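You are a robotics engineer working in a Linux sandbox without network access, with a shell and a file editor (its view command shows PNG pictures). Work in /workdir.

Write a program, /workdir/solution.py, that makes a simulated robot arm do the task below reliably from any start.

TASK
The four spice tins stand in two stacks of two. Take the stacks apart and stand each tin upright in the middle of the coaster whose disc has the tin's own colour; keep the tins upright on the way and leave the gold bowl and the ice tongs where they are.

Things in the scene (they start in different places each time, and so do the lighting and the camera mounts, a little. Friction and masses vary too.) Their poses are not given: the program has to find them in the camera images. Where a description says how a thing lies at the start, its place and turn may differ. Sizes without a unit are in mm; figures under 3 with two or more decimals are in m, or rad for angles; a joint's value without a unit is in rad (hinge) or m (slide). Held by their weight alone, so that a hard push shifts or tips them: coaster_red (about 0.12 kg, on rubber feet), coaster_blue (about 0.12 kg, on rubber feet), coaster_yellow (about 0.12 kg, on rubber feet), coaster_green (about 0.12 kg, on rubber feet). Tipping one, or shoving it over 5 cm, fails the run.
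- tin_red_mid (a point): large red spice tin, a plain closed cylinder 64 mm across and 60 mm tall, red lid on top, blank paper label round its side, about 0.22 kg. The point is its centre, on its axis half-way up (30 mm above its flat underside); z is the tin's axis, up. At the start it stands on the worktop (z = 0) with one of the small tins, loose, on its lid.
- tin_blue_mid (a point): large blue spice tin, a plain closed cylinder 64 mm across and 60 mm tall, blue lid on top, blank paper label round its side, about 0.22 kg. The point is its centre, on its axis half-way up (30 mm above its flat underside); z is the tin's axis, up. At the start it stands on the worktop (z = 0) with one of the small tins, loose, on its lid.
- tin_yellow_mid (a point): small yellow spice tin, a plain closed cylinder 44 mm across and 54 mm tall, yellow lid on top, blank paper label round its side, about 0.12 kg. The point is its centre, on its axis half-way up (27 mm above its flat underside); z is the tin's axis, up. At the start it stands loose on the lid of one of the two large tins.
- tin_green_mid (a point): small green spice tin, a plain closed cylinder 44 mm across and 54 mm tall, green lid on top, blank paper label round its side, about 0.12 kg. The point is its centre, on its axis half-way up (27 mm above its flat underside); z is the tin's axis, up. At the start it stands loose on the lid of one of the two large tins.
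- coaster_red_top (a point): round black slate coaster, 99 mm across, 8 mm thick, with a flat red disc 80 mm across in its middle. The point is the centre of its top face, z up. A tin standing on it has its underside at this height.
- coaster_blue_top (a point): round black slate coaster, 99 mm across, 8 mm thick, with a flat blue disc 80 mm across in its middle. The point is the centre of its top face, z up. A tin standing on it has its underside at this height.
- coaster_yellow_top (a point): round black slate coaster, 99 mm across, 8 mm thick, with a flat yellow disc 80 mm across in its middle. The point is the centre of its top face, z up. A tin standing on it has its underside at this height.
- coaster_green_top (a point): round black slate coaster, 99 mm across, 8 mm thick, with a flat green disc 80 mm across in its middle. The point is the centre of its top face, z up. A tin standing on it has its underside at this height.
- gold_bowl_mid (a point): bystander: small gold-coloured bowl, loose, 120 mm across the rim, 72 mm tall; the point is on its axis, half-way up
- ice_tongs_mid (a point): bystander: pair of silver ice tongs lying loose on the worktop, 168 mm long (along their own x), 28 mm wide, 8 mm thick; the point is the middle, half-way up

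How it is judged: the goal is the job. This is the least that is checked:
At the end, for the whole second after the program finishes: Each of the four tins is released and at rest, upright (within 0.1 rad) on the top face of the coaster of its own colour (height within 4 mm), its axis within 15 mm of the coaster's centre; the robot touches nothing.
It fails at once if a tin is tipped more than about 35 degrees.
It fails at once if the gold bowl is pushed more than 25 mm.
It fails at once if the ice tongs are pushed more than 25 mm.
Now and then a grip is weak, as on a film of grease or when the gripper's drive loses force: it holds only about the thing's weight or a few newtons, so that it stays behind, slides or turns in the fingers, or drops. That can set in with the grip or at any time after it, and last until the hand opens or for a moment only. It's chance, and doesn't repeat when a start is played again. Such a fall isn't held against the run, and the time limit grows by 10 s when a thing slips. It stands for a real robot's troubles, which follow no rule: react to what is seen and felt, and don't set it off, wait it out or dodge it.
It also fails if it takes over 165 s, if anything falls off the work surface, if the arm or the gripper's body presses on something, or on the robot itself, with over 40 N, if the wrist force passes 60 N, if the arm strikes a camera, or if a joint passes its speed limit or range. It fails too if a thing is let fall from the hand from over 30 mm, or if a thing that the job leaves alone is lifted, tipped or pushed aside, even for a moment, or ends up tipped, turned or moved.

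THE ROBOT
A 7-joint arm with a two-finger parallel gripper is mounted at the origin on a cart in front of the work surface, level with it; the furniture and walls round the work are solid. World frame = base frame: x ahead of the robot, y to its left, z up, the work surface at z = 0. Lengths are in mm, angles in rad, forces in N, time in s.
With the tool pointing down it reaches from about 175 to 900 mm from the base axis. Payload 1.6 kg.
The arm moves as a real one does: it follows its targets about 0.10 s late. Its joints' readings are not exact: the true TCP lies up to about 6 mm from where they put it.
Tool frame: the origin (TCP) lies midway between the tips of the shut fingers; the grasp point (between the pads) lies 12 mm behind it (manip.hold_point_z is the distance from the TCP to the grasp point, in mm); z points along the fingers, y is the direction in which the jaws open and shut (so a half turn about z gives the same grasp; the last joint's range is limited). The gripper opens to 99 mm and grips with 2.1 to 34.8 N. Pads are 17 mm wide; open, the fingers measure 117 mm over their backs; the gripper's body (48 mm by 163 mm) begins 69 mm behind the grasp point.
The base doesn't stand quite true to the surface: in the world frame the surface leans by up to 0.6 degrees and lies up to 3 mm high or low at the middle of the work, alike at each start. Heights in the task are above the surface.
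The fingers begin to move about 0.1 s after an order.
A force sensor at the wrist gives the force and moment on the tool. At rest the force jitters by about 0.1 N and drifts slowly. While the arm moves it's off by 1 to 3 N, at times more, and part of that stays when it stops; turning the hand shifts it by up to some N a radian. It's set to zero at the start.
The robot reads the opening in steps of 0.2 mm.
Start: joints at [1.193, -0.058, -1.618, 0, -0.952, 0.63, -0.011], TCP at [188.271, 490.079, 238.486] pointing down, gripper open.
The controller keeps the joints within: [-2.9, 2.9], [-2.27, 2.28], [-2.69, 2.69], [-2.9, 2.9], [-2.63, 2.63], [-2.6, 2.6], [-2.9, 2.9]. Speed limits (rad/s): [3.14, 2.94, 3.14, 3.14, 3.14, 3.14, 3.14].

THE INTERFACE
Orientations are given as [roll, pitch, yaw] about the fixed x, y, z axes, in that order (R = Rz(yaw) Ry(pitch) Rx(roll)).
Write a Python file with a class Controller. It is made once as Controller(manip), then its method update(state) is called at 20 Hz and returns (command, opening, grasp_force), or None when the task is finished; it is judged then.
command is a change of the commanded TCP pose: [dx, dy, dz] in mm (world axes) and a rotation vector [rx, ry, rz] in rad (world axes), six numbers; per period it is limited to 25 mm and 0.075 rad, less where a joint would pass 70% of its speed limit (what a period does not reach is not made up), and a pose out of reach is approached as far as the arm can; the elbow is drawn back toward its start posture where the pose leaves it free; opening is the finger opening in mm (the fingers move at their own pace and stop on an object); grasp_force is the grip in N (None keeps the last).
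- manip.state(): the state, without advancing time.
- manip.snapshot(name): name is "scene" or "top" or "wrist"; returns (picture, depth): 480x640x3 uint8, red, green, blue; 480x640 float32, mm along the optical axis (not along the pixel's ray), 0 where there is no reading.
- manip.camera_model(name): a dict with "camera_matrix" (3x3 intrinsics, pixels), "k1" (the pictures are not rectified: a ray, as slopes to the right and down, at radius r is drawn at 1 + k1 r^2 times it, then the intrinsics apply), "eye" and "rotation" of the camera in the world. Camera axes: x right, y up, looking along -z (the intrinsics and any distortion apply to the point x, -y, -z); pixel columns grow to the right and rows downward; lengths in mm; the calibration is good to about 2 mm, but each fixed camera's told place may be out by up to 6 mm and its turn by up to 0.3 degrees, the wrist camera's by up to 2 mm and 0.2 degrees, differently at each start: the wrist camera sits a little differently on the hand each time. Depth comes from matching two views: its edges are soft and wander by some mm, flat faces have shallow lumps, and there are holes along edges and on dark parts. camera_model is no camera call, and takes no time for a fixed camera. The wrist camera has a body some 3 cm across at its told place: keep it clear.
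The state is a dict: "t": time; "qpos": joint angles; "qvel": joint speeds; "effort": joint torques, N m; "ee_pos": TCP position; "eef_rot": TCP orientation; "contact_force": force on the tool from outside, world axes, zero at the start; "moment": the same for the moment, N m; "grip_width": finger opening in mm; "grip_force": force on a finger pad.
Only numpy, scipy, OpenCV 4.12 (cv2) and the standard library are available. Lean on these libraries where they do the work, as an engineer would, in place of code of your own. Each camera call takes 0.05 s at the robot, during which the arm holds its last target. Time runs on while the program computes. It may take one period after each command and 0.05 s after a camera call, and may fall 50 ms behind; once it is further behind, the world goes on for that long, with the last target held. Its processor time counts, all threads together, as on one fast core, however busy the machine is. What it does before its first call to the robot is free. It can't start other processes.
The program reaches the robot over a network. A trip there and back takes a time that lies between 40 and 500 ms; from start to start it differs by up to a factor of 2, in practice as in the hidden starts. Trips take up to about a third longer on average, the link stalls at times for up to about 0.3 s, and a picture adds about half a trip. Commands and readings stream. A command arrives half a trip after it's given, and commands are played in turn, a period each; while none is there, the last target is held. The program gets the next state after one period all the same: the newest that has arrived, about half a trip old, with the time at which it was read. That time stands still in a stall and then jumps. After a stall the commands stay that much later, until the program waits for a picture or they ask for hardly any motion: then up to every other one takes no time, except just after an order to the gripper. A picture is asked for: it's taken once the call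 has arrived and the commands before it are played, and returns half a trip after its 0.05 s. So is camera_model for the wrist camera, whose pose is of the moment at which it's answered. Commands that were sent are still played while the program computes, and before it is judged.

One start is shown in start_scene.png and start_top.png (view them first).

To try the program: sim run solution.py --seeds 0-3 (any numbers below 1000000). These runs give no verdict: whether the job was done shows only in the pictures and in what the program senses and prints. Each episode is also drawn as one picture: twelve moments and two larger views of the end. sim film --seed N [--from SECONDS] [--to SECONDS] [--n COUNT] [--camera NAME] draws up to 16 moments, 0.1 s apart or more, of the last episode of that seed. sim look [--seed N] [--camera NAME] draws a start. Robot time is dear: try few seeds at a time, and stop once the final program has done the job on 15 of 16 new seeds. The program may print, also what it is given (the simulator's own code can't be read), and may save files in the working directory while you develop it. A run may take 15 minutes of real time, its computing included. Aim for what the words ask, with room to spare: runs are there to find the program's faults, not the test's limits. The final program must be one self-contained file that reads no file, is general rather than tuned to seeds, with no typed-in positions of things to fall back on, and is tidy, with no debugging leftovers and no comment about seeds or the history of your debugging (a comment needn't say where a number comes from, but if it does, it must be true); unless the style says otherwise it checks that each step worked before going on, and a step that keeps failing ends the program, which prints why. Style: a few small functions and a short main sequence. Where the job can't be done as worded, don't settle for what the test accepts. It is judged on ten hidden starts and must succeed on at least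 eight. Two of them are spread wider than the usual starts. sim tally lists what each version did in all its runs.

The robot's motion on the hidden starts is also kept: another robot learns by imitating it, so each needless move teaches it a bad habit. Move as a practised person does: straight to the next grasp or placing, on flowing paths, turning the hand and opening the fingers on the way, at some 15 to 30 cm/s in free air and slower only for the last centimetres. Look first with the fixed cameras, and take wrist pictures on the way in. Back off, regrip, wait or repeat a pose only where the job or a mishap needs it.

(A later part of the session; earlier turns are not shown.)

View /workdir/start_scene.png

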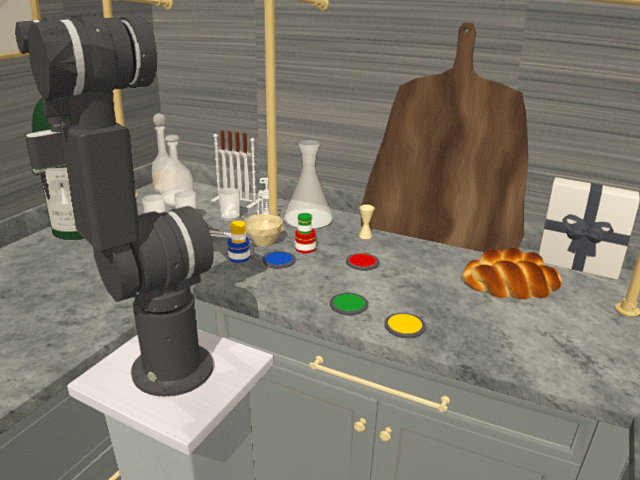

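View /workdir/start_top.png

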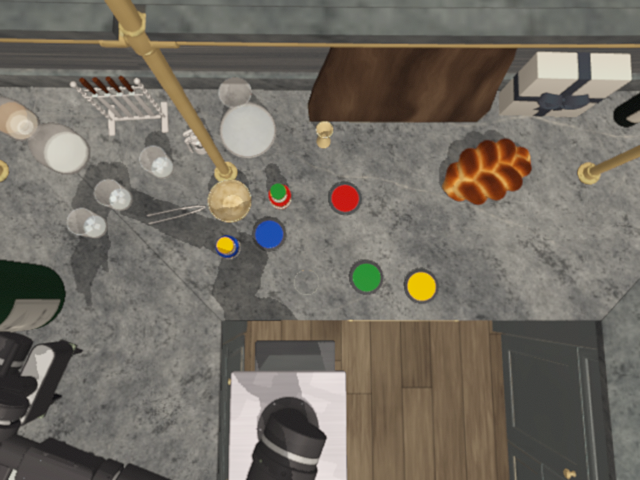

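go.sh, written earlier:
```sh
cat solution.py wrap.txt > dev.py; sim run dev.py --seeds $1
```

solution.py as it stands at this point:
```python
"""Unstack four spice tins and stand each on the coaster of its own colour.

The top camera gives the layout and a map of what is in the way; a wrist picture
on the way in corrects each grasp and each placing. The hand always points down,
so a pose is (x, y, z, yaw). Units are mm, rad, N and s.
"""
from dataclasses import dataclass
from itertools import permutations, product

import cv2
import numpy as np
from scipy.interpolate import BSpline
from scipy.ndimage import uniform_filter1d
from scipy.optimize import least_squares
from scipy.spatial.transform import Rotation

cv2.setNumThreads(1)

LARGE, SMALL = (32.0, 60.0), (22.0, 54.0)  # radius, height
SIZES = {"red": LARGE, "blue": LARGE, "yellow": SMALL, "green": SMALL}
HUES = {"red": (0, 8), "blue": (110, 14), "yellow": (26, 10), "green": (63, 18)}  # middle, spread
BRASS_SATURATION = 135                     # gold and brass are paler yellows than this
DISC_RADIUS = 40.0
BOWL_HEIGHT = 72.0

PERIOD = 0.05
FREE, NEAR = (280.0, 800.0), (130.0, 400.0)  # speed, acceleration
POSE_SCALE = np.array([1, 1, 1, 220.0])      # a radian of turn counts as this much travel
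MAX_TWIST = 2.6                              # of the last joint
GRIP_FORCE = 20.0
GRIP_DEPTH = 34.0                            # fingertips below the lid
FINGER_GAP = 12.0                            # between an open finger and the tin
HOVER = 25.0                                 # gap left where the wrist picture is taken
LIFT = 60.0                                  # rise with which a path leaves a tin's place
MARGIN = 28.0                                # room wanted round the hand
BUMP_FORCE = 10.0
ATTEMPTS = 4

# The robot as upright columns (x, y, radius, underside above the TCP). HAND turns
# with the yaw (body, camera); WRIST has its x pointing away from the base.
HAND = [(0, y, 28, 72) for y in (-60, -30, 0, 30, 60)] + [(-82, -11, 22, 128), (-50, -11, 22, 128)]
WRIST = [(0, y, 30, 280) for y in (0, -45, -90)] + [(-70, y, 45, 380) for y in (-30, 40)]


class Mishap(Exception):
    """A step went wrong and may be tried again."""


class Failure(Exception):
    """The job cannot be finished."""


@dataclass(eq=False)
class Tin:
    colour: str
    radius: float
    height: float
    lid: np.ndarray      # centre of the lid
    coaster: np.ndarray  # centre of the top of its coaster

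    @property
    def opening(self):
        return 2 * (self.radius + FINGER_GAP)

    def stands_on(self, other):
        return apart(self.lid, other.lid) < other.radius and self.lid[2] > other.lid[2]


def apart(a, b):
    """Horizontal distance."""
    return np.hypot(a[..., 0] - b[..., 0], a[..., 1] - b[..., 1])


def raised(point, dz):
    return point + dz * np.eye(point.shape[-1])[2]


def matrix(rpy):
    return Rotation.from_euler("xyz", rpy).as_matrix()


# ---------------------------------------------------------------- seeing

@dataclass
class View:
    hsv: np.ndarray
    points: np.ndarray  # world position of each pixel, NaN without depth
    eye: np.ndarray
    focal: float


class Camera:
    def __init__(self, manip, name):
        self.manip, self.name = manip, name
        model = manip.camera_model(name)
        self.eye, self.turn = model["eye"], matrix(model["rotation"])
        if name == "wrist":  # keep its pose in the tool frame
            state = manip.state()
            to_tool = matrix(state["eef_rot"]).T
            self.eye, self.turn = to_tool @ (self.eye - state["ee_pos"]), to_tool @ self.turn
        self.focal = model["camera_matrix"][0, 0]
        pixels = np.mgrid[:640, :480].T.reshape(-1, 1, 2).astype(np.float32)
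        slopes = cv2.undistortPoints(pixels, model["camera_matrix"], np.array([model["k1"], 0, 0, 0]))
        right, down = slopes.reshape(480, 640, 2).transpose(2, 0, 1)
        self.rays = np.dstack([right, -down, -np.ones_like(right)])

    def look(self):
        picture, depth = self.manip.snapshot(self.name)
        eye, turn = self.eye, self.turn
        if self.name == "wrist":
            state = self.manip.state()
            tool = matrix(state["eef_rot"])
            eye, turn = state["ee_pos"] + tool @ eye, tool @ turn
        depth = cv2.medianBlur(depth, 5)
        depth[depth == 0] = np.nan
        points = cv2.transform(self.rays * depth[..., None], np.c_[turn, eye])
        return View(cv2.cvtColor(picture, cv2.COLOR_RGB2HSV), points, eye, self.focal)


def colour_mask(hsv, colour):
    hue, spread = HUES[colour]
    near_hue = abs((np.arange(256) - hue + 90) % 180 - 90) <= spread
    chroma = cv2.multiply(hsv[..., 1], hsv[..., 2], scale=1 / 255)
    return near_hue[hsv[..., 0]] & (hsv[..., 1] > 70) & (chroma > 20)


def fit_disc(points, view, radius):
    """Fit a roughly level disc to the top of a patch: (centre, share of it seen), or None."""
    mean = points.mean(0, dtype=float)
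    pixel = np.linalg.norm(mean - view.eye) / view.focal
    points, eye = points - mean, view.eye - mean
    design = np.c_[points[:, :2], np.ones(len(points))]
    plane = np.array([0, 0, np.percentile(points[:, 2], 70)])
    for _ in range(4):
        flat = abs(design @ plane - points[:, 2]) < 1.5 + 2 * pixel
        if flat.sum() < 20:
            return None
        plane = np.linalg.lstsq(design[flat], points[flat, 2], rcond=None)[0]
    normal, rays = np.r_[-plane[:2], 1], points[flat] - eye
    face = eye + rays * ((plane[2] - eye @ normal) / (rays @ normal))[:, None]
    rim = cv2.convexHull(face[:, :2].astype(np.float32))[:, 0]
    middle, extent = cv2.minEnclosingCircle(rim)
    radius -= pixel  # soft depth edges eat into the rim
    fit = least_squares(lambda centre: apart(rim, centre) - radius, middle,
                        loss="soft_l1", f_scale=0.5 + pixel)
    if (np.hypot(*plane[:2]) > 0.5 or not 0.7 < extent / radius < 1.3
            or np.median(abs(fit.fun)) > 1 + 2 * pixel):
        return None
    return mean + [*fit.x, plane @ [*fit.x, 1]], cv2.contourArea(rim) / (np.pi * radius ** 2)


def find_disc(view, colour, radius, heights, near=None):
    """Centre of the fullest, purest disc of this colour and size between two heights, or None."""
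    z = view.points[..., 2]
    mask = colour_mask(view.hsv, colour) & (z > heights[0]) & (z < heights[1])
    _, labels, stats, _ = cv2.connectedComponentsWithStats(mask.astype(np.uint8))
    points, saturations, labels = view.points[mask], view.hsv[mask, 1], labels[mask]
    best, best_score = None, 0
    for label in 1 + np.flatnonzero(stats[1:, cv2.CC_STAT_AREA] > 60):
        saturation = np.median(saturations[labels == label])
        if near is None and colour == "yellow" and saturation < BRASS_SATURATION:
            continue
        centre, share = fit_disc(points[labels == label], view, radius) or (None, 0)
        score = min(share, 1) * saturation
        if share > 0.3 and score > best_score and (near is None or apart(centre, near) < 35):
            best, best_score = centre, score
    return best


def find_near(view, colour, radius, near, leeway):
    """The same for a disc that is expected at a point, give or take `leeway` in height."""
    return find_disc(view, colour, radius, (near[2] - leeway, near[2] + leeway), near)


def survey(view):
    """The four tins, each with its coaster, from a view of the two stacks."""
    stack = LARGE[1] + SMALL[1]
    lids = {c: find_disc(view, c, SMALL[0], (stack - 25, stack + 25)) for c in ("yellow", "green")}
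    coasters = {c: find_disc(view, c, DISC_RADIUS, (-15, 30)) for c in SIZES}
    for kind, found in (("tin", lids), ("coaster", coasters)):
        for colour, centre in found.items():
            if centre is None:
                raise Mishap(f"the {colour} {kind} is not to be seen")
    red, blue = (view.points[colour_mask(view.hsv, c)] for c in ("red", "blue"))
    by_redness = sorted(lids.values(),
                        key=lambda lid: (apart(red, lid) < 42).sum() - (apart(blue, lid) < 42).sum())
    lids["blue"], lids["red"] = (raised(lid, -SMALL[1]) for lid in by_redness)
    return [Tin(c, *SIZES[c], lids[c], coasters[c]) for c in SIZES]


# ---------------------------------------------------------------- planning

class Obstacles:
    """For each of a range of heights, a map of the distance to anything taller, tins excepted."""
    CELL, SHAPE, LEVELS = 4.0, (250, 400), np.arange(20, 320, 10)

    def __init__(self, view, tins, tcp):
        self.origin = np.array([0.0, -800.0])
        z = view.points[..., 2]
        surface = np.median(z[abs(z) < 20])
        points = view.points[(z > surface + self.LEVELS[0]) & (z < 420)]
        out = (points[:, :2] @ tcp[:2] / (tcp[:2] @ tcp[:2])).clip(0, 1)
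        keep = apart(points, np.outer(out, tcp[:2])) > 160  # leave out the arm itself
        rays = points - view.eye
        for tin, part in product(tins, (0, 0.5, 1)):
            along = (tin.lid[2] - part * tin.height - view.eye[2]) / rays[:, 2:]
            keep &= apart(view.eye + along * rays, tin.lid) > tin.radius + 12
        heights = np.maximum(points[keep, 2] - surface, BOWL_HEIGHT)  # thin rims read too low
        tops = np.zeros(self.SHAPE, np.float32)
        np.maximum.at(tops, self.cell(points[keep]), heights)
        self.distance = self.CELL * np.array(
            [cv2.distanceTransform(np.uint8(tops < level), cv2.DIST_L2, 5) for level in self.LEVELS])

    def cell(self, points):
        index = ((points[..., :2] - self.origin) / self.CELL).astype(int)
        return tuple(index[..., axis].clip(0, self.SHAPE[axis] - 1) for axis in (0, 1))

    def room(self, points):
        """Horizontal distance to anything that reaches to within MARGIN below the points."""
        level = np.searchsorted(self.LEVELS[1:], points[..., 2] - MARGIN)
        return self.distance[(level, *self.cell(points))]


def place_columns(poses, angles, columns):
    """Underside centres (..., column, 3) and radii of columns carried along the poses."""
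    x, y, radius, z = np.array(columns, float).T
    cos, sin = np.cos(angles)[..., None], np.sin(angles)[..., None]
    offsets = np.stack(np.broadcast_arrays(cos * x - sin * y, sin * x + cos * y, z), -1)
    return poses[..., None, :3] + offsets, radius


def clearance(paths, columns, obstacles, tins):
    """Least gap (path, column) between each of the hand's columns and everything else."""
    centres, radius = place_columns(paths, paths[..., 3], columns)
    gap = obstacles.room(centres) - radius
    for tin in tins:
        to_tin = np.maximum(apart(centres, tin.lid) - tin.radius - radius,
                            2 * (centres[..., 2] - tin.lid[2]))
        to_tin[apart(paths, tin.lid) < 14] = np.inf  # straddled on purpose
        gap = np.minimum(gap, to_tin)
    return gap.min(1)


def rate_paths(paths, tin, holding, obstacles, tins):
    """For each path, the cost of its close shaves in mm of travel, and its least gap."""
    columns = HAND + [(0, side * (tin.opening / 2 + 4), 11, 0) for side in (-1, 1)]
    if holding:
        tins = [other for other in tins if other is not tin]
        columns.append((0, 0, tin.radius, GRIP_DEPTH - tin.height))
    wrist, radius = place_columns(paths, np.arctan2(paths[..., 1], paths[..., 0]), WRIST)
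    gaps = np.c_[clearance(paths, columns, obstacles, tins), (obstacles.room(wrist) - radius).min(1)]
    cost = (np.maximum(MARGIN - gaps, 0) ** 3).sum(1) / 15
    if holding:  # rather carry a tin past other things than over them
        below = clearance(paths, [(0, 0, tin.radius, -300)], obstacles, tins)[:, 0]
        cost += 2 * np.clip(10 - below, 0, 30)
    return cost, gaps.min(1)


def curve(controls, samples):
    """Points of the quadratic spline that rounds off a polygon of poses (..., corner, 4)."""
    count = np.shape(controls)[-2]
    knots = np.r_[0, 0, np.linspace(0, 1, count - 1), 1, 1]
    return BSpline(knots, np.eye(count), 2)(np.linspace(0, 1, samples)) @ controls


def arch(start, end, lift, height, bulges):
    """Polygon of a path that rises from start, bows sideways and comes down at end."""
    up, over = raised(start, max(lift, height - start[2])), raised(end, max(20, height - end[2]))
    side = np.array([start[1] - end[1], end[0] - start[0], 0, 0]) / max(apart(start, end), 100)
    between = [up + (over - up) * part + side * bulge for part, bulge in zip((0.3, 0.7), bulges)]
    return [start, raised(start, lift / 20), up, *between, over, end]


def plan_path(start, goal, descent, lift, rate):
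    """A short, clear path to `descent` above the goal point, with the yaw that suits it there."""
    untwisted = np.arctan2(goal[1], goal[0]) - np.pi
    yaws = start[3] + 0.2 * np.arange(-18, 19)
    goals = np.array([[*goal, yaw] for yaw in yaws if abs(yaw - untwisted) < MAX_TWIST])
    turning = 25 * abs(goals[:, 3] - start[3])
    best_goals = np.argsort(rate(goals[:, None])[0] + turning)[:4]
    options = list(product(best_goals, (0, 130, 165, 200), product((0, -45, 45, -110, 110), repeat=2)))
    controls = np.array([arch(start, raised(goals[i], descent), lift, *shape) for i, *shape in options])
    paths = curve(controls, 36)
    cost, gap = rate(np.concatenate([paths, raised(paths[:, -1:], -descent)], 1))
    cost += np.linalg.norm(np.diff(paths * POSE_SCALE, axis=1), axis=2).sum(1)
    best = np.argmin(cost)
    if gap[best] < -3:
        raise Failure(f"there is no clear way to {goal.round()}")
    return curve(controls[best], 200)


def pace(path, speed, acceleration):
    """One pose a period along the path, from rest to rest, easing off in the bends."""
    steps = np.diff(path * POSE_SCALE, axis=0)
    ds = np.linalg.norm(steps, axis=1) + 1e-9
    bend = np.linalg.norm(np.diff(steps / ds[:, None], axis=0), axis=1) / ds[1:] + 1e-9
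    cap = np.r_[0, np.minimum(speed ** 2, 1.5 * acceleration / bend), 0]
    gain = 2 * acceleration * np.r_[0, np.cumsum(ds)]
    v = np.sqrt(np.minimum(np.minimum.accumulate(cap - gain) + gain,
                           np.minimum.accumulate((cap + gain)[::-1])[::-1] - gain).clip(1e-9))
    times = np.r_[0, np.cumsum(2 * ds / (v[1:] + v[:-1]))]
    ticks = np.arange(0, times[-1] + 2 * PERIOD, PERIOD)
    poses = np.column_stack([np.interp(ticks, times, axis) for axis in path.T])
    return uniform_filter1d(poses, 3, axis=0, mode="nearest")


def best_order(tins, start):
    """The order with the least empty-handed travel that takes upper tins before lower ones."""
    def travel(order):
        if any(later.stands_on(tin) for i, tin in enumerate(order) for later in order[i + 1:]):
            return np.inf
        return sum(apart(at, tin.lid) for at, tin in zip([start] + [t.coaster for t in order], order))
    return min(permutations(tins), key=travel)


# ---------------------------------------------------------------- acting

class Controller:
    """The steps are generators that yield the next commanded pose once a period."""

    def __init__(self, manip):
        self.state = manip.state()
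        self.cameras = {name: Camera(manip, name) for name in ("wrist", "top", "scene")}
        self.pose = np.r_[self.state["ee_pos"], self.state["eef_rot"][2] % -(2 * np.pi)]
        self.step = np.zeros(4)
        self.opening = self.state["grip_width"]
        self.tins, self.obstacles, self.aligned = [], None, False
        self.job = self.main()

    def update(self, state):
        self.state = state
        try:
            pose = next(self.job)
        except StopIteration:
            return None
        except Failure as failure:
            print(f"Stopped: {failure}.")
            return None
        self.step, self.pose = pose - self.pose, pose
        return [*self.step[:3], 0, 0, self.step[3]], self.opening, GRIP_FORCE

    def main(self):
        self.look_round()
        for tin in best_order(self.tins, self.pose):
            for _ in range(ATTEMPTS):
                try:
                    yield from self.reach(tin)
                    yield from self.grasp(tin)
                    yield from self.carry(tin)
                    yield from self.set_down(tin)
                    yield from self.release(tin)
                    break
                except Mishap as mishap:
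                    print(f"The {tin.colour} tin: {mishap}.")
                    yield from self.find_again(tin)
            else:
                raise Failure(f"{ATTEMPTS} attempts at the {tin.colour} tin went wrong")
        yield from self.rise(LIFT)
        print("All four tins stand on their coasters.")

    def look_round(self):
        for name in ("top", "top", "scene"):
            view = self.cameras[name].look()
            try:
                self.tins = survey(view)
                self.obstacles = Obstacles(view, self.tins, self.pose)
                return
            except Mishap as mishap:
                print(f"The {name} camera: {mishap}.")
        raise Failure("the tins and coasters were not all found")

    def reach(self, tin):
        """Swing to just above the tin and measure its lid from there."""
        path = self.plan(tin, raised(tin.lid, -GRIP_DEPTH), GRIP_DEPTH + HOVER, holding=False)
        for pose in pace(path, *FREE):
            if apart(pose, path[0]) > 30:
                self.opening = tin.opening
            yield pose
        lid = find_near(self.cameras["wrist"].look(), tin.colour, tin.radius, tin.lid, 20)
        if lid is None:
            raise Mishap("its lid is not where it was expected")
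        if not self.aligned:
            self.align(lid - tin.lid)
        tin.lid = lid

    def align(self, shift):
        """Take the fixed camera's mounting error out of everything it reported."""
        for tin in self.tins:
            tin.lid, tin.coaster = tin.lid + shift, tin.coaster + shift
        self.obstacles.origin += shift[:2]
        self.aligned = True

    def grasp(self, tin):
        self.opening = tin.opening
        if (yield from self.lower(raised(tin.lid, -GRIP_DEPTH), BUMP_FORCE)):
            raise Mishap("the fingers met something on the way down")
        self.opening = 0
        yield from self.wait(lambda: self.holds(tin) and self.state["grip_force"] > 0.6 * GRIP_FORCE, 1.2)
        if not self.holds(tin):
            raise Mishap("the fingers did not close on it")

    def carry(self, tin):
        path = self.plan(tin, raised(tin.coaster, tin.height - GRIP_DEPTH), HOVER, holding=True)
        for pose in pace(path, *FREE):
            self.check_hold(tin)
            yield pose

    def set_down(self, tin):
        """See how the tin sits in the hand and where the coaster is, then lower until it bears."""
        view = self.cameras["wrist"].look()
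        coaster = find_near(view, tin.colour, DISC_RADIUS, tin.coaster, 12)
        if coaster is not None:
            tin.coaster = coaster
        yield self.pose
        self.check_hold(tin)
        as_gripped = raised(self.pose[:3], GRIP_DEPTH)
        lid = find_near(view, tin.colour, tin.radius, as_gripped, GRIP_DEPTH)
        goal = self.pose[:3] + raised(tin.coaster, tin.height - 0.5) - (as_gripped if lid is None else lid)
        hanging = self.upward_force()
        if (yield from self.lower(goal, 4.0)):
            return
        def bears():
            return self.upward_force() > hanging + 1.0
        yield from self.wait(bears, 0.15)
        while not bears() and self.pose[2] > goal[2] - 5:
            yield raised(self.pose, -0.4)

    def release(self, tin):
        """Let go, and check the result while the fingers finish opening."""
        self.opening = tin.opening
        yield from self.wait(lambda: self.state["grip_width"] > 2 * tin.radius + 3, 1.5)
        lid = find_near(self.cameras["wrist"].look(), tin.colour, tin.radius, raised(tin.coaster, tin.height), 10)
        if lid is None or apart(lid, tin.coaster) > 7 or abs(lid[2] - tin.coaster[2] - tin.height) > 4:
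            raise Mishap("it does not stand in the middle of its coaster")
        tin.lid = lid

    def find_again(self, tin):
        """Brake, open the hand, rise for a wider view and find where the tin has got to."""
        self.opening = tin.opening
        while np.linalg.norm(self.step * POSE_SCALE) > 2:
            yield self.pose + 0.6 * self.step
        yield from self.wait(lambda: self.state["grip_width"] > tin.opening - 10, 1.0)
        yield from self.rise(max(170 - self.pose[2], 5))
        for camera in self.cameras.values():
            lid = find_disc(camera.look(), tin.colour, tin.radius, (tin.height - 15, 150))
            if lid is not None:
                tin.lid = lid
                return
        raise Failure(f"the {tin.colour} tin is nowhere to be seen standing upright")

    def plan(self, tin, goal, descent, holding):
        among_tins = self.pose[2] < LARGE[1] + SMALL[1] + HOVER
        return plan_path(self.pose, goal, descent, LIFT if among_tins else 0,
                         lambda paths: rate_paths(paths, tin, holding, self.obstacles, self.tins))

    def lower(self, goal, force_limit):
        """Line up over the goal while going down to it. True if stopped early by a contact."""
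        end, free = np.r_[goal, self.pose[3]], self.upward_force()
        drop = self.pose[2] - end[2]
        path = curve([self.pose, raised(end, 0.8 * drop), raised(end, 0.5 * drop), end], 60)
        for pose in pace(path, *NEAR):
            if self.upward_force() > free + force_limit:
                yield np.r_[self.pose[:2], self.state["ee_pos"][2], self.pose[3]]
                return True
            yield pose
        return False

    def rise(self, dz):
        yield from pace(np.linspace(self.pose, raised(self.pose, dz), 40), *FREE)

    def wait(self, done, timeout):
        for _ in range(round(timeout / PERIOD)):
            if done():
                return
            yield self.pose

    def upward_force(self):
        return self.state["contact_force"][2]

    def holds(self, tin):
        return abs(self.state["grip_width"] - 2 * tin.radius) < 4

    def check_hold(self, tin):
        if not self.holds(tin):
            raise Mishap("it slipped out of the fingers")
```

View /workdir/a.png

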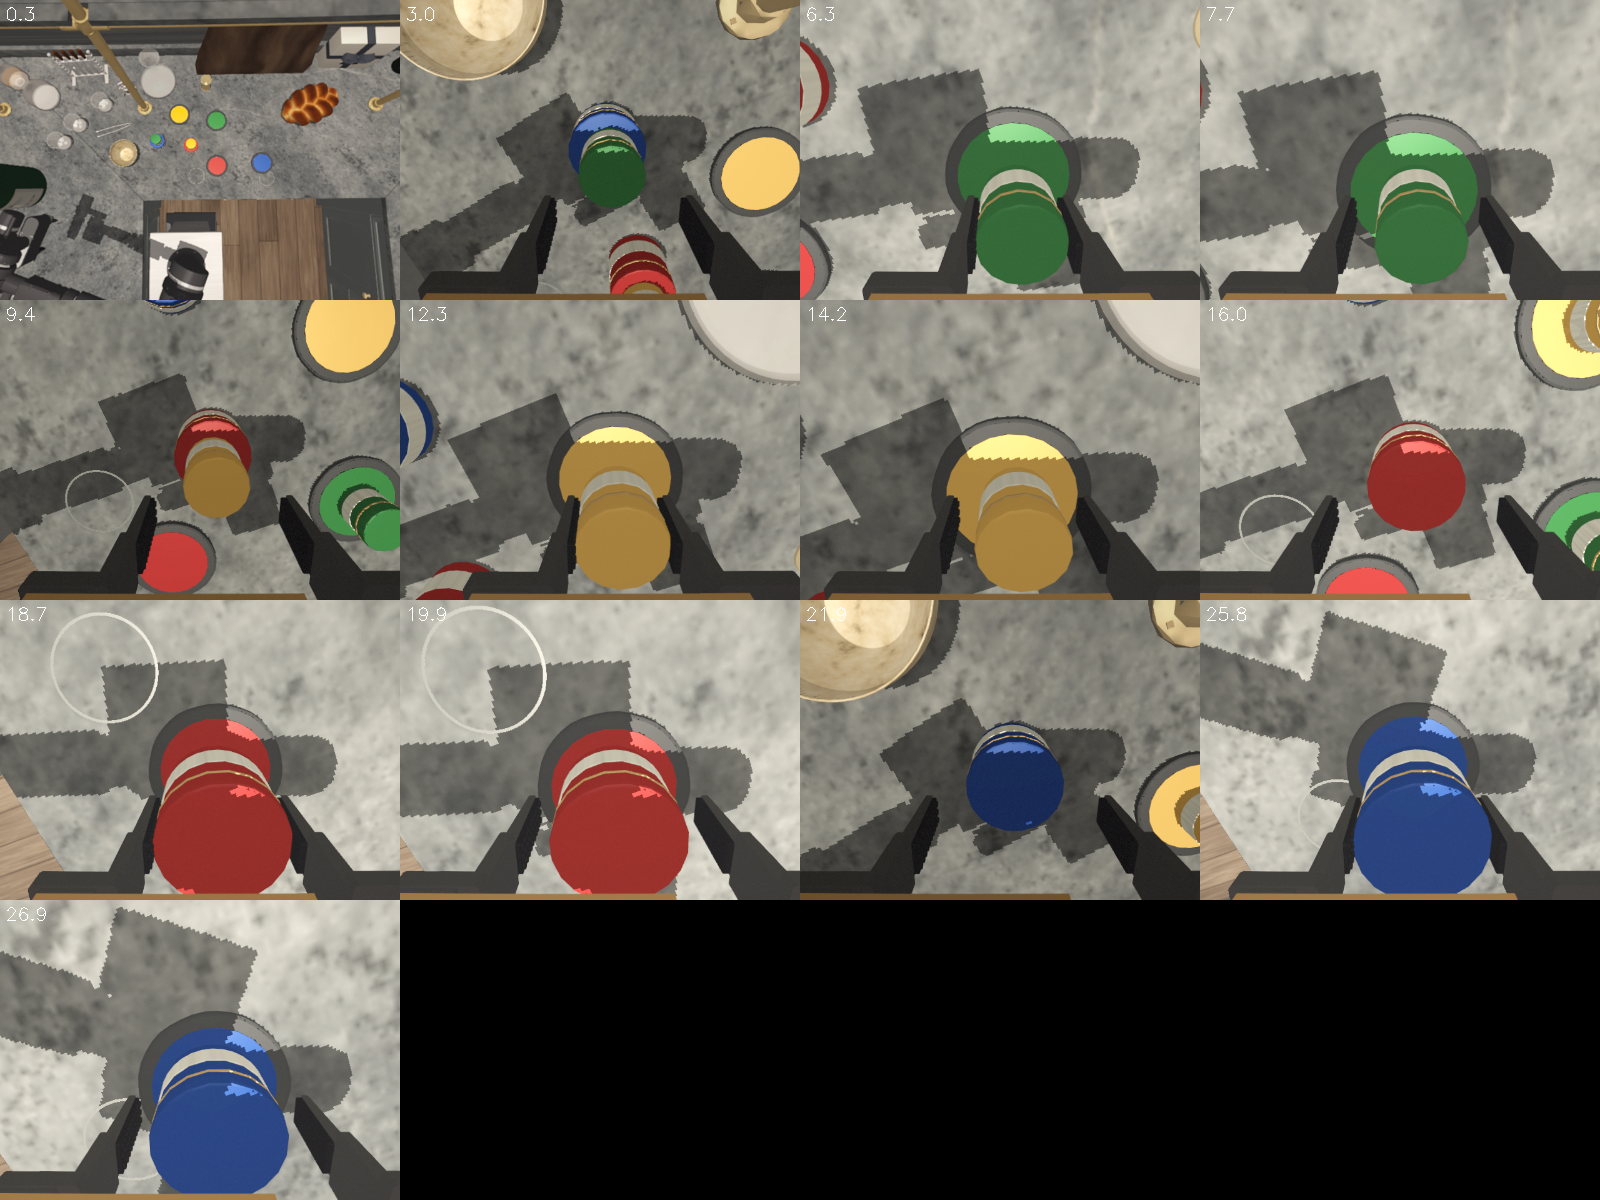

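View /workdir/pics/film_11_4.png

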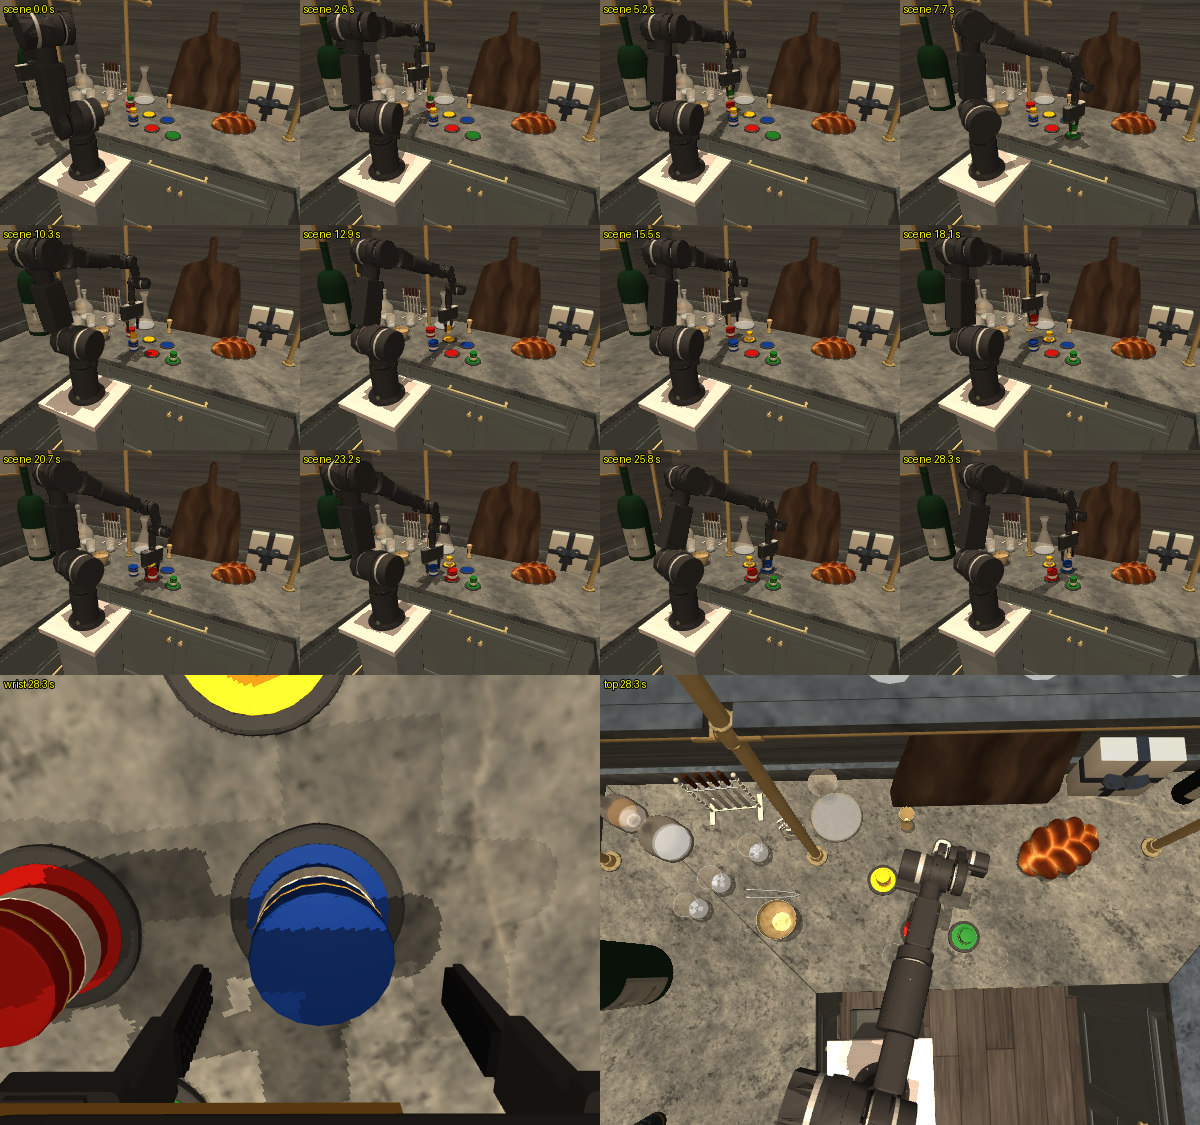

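```bash
cd /workdir; python3 - <<'E'
s=open('solution.py').read()
def rep(a,b):
    global s
    assert s.count(a)==1,a
    s=s.replace(a,b)
def between(a,b,new):
    global s
    i=s.index(a);j=s.index(b,i);s=s[:i]+new+s[j:]
rep('"yellow": (26, 10)','"yellow": (26, 12)');rep('hsv[..., 1] > 70','hsv[..., 1] > 65')
rep('''        plane = np.linalg.lstsq(design[flat], points[flat, 2], rcond=None)[0]
''','''        if radius == DISC_RADIUS:  # a coaster lies level, a lid may lean
            plane[2] = np.median(points[flat, 2])
        else:
            plane = np.linalg.lstsq(design[flat], points[flat, 2], rcond=None)[0]
''')
rep('np.arange(0, times[-1] + 2 * PERIOD, PERIOD)','np.arange(0, times[-1] + 3 * PERIOD, PERIOD)')
rep('uniform_filter1d(poses, 3,','uniform_filter1d(poses, 5,')
between('    options = list(product','    best = np.argmin','''    bows = [pair for pair in product((0, -40, 40, -85, 85, -140, 140), repeat=2)
            if pair[0] * pair[1] >= 0 and abs(pair[0] - pair[1]) <= 100]
    options = list(product(best_goals, (0, 110, 135, 165, 200), bows))
    controls = np.array([arch(start, raised(goals[i], descent), lift, *shape) for i, *shape in options])
    paths = curve(controls, 36)
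    cost, gap = rate(np.concatenate([paths, raised(paths[:, -1:], -descent)], 1))
    cost += np.linalg.norm(np.diff(paths * POSE_SCALE, axis=1), axis=2).sum(1)
    cost += [0.2 * (abs(first) + abs(second)) for *_, (first, second) in options]
''')
rep('''    def stands_on(self''','''    @property
    def placed(self):
        return apart(self.lid, self.coaster) < 7 and abs(self.lid[2] - self.height - self.coaster[2]) < 5

    def stands_on(self''')
between('    def main(self)','    def reach(self','''    def main(self):
        self.look_round()
        while waiting := [tin for tin in self.tins if not tin.placed]:
            tin = best_order(waiting, self.pose)[0]
            try:
                yield from self.reach(tin)
                yield from self.grasp(tin)
                yield from self.carry(tin)
                yield from self.set_down(tin)
                yield from self.release(tin)
            except Mishap as mishap:
                yield from self.recover(tin, mishap)
        yield from self.rise(max(LIFT + GRIP_DEPTH - self.pose[2], 1))
        print("All four tins stand on their coasters.")

    def look_round(self):
        for _ in range(ATTEMPTS):
            view = self.cameras["top"].look()
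            try:
                self.tins = survey(view)
                self.obstacles = Obstacles(view, self.tins, self.pose)
                return
            except Mishap as mishap:
                print(f"From above, {mishap}.")
        raise Failure("the tins and coasters were not all found")

''')
rep('''        self.obstacles.origin += shift[:2]
''','''        self.obstacles.origin += shift[:2]
        self.cameras["top"].eye = self.cameras["top"].eye + shift
''')
rep("Take the fixed camera's mounting error out of everything it reported","Take the top camera's mounting error out of everything it reports")
between('    def grasp(self','    def carry(self','''    def grasp(self, tin):
        """Go down round the tin and close, again if the pads feel a feeble grip."""
        self.opening = tin.opening
        if (yield from self.lower(raised(tin.lid, -GRIP_DEPTH), BUMP_FORCE)):
            raise Mishap("the fingers met something on the way down")
        for _ in range(2):
            self.opening = 0
            yield from self.wait(lambda: self.state["grip_width"] < 2 * tin.radius + 3, 1.5)
            firm = yield from self.wait(lambda: self.state["grip_force"] > GRIP_FORCE / 2, 0.2)
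            if not self.holds(tin):
                raise Mishap("the fingers did not close on it")
            if firm:
                return
            print(f"The {tin.colour} tin: the grip feels weak.")
            yield from self.let_go(tin)
        raise Mishap("the grip stays weak")

''')
between('        goal = self.pose[:3] + raised(tin.coaster','    def plan(self','''        goal = self.pose[:3] + raised(tin.coaster, tin.height - 0.5) - (as_gripped if lid is None else lid)
        bearing = self.upward_force() + 1.5
        if (yield from self.lower(goal, 4.0)):
            return
        yield from self.wait(lambda: self.upward_force() > bearing, 0.12)
        while self.upward_force() < bearing and self.pose[2] > goal[2] - 5:
            yield raised(self.pose, -0.6)

    def release(self, tin):
        """Let go, and check the result while the fingers finish opening."""
        yield from self.let_go(tin)
        view = self.cameras["wrist"].look()
        lid = find_near(view, tin.colour, tin.radius, raised(tin.coaster, tin.height), 10)
        if lid is not None:
            tin.lid = lid
        if not tin.placed:
            raise Mishap("it does not stand in the middle of its coaster")

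    def recover(self, tin, mishap):
        """Brake, open the hand and rise for a wider view of where the tin has got to."""
        print(f"The {tin.colour} tin: {mishap}.")
        self.opening = tin.opening
        while np.linalg.norm(self.step * POSE_SCALE) > 2:
            yield self.pose + self.step * [0.6, 0.6, 0.6 * (self.step[2] > 0), 0.6]
        yield from self.let_go(tin)
        yield from self.rise(max(SEARCH_HEIGHT - self.pose[2], 1))
        self.find_again(tin)
        tin.mishaps += 1
        if tin.mishaps >= ATTEMPTS and not tin.placed:
            raise Failure(f"{ATTEMPTS} attempts at the {tin.colour} tin went wrong")

    def find_again(self, tin):
        """Find the tin, and note any neighbour that it has knocked out of place."""
        view = self.cameras["wrist"].look()
        for other in self.tins:
            lid = find_near(view, other.colour, other.radius, other.lid, 12)
            if lid is not None and apart(lid, other.lid) > 8:
                other.lid = lid
        for name, camera in self.cameras.items():
            view = view if name == "wrist" else camera.look()
            lid = find_disc(view, tin.colour, tin.radius, (tin.height - 15, 150))
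            if lid is not None:
                tin.lid = lid
                return
        raise Failure(f"the {tin.colour} tin is nowhere to be seen standing upright")

''')
between('    def wait(self','    def upward_force','''    def let_go(self, tin):
        self.opening = tin.opening
        if not (yield from self.wait(lambda: self.state["grip_width"] > 2 * tin.radius + 3, 2.0)):
            raise Failure("the fingers do not open")

    def wait(self, done, timeout):
        """Hold still until done() or the timeout, and tell which."""
        end = self.state["t"] + timeout
        while not done() and self.state["t"] < end:
            yield self.pose
        return done()

''')
rep('abs(self.state["grip_width"] - 2 * tin.radius) < 4','abs(self.state["grip_width"] - 2 * tin.radius) < 6')
rep('''top of its coaster
''','''top of its coaster
    mishaps: int = 0
''')
rep('BUMP_FORCE = 10.0','SEARCH_HEIGHT = 150.0                        # from which to look for a lost tin\nBUMP_FORCE = 10.0')
open('solution.py','w').write(s)
E
sed -i 's/release find_again/release recover/' wrap.txt; python3 off.py | grep -o 'cpu [0-9.]* T.*' | head -40; sh go.sh 10-15
```

```text
cpu 0.046 T 2.3 zmax 238 dyaw 0.0 gap 67 | cpu 0.043 T 2.7 zmax 133 dyaw 0.0 gap 25 
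cpu 0.039 T 2.0 zmax 152 dyaw 0.0 gap 45 | cpu 0.042 T 1.8 zmax 133 dyaw -0.4 gap 30 
cpu 0.040 T 1.6 zmax 103 dyaw 0.0 gap 27 | cpu 0.040 T 2.4 zmax 85 dyaw 0.0 gap 27 
cpu 0.038 T 1.9 zmax 104 dyaw 0.0 gap 42 | cpu 0.039 T 1.6 zmax 86 dyaw 0.0 gap 70 
cpu 0.040 T 2.1 zmax 238 dyaw 0.0 gap 85 | cpu 0.043 T 1.8 zmax 128 dyaw 0.0 gap 60 
cpu 0.039 T 1.4 zmax 149 dyaw 0.0 gap 33 | cpu 0.042 T 2.0 zmax 129 dyaw 0.0 gap 27 
cpu 0.040 T 2.0 zmax 99 dyaw 0.0 gap 26 | cpu 0.040 T 1.8 zmax 81 dyaw 0.0 gap 26 
cpu 0.040 T 2.2 zmax 99 dyaw 0.0 gap 37 | cpu 0.042 T 2.8 zmax 81 dyaw 0.0 gap 35 
cpu 0.035 T 2.2 zmax 238 dyaw 0.0 gap 44 | cpu 0.038 T 2.0 zmax 141 dyaw 0.0 gap 27 
cpu 0.035 T 2.0 zmax 110 dyaw -0.4 gap 23 | cpu 0.037 T 2.6 zmax 135 dyaw 0.0 gap 27 
cpu 0.036 T 1.9 zmax 155 dyaw 0.0 gap 45 | cpu 0.037 T 2.8 zmax 138 dyaw 0.6 gap 27 
cpu 0.035 T 2.8 zmax 105 dyaw -0.8 gap 27 | cpu 0.038 T 2.8 zmax 88 dyaw 0.0 gap 30 
cpu 0.033 T 2.5 zmax 238 dyaw 0.0 gap 73 | cpu 0.037 T 1.9 zmax 133 dyaw 0.0 gap 35 
cpu 0.035 T 1.6 zmax 155 dyaw 0.0 gap 32 | cpu 0.036 T 1.5 zmax 134 dyaw 0.0 gap 43 
cpu 0.034 T 1.4 zmax 105 dyaw 0.0 gap 43 | cpu 0.037 T 1.4 zmax 87 dyaw 0.0 gap 67 
cpu 0.036 T 1.8 zmax 105 dyaw 0.0 gap 43 | cpu 0.037 T 2.5 zmax 86 dyaw 0.0 gap 25 
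cpu 0.035 T 2.6 zmax 238 dyaw 0.0 gap 29 | cpu 0.037 T 2.4 zmax 125 dyaw 0.0 gap 28 
cpu 0.035 T 1.8 zmax 146 dyaw 0.0 gap 49 | cpu 0.037 T 1.5 zmax 127 dyaw 0.0 gap 45 
cpu 0.036 T 1.4 zmax 96 dyaw 0.0 gap 26 | cpu 0.038 T 2.1 zmax 110 dyaw 0.0 gap 28 
cpu 0.035 T 1.4 zmax 98 dyaw 0.0 gap 53 | cpu 0.039 T 1.6 zmax 79 dyaw 0.0 gap 23 
cpu 0.038 T 2.0 zmax 238 dyaw 0.0 gap 71 | cpu 0.040 T 3.5 zmax 137 dyaw 0.0 gap 26 
cpu 0.034 T 2.4 zmax 150 dyaw 0.2 gap 29 | cpu 0.038 T 1.9 zmax 131 dyaw 0.0 gap 29 
cpu 0.037 T 1.9 zmax 101 dyaw 0.4 gap 24 | cpu 0.039 T 1.4 zmax 83 dyaw 0.0 gap 21 
cpu 0.035 T 1.6 zmax 110 dyaw 0.0 gap 30 | cpu 0.038 T 2.6 zmax 165 dyaw 0.0 gap 40 
cpu 0.038 T 2.0 zmax 238 dyaw 0.4 gap 26 | cpu 0.043 T 3.0 zmax 139 dyaw 0.0 gap 26 
cpu 0.038 T 2.2 zmax 154 dyaw 0.0 gap 41 | cpu 0.040 T 2.6 zmax 135 dyaw 0.0 gap 41 
cpu 0.036 T 2.6 zmax 106 dyaw -0.2 gap 32 | cpu 0.036 T 1.5 zmax 88 dyaw 0.0 gap 32 
cpu 0.034 T 2.2 zmax 110 dyaw 0.8 gap 17 | cpu 0.036 T 2.4 zmax 89 dyaw 0.0 gap 26 
cpu 0.037 T 2.1 zmax 238 dyaw 0.0 gap 51 | cpu 0.039 T 3.0 zmax 131 dyaw 0.0 gap 28 
cpu 0.037 T 2.1 zmax 151 dyaw 0.0 gap 43 | cpu 0.043 T 1.7 zmax 132 dyaw 0.0 gap 59 
cpu 0.044 T 1.6 zmax 102 dyaw 0.0 gap 47 | cpu 0.042 T 1.4 zmax 85 dyaw 0.0 gap 78 
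cpu 0.041 T 2.0 zmax 102 dyaw -0.2 gap 33 | cpu 0.044 T 2.0 zmax 83 dyaw 0.0 gap 33 
seed 10: ran (35.93 s, 0.41 s of it while the program computed)
  peaks (forces smoothed over 0.04 s; joint_speed as a share of its limit): {'wrist_N': 14.63, 'joint_speed': 0.23}
  printed:
    All four tins stand on their coasters.
    log 342744 t 34.5
    green:[ 0.8 -1.  -1.2] yellow:[ 0.4 -0.9 -0.4] red:[-0.3 -0.2 -0.9] blue:[-1.1 -0.1 -0.7] unseen []
seed 11: ran (34.91 s, 0.3 s of it while the program computed)
  peaks (forces smoothed over 0.04 s; joint_speed as a share of its limit): {'wrist_N': 12.71, 'joint_speed': 0.32}
  printed:
    The yellow tin: it slipped out of the fingers.
    All four tins stand on their coasters.
    log 330976 t 33.55
    yellow:[-0.  -0.4 -0.7] green:[ 0.9  0.3 -2.3] blue:[ 0.3 -0.1 -0.9] red:[ 0.4 -0.6 -0.9] unseen [(5.8917, 'recover', 'red', 32.0), (5.8917, 'recover', 'green', 22.0)]
seed 12: ran (32.73 s, 0.25 s of it while the program computed)
  peaks (forces smoothed over 0.04 s; joint_speed as a share of its limit): {'wrist_N': 10.13, 'joint_speed': 0.23}
  printed:
    All four tins stand on their coasters.
    log 334720 t 31.325
    green:[ 0.8  0.3 -0.7] yellow:[ 0.5 -0.7 -1.3] blue:[ 0.4 -1.  -1. ] red:[-0.4  0.1 -1.3] unseen []
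seed 13: ran (33.9 s, 0.35 s of it while the program computed)
  peaks (forces smoothed over 0.04 s; joint_speed as a share of its limit): {'wrist_N': 21.09, 'joint_speed': 0.21}
  printed:
    All four tins stand on their coasters.
    log 353837 t 32.5083
    green:[-0.2 -1.4 -0.7] yellow:[-1.7 -0.4 -0.6] red:[-0.1 -0.2  2.3] blue:[-1.1 -0.9 -0.6] unseen []
seed 14: ran (37.11 s, 0.4 s of it while the program computed)
  peaks (forces smoothed over 0.04 s; joint_speed as a share of its limit): {'wrist_N': 27.26, 'joint_speed': 0.28}
  printed:
    The blue tin: it slipped out of the fingers.
    All four tins stand on their coasters.
    log 329804 t 35.6083
    green:[ 0.6  0.1 -1.5] blue:[ 0.8 -0.1 -1.2] yellow:[-0.2  0.  -2.4] red:[ 0.3 -0.8 -0.9] unseen [(14.9417, 'recover', 'green', 22.0), (26.375, 'set_down', 'yellow', 40.0), (26.7583, 'set_down', 'yellow', 22.0)]
seed 15: ran (32.79 s, 0.37 s of it while the program computed)
  peaks (forces smoothed over 0.04 s; joint_speed as a share of its limit): {'wrist_N': 18.99, 'joint_speed': 0.4}
  printed:
    All four tins stand on their coasters.
    log 333565 t 31.425
    yellow:[ 0.1 -0.3  0.4] blue:[-0.3  0.1 -0.6] green:[-0.6 -1.8 -0.8] red:[-1.4 -0.   0.1] unseen []
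seed 10 drawn, picture: /workdir/pics/film_17_10.png
seed 11 drawn, picture: /workdir/pics/film_17_11.png
seed 12 drawn, picture: /workdir/pics/film_17_12.png
seed 13 drawn, picture: /workdir/pics/film_17_13.png
seed 14 drawn, picture: /workdir/pics/film_17_14.png
seed 15 drawn, picture: /workdir/pics/film_17_15.png
6 run
```

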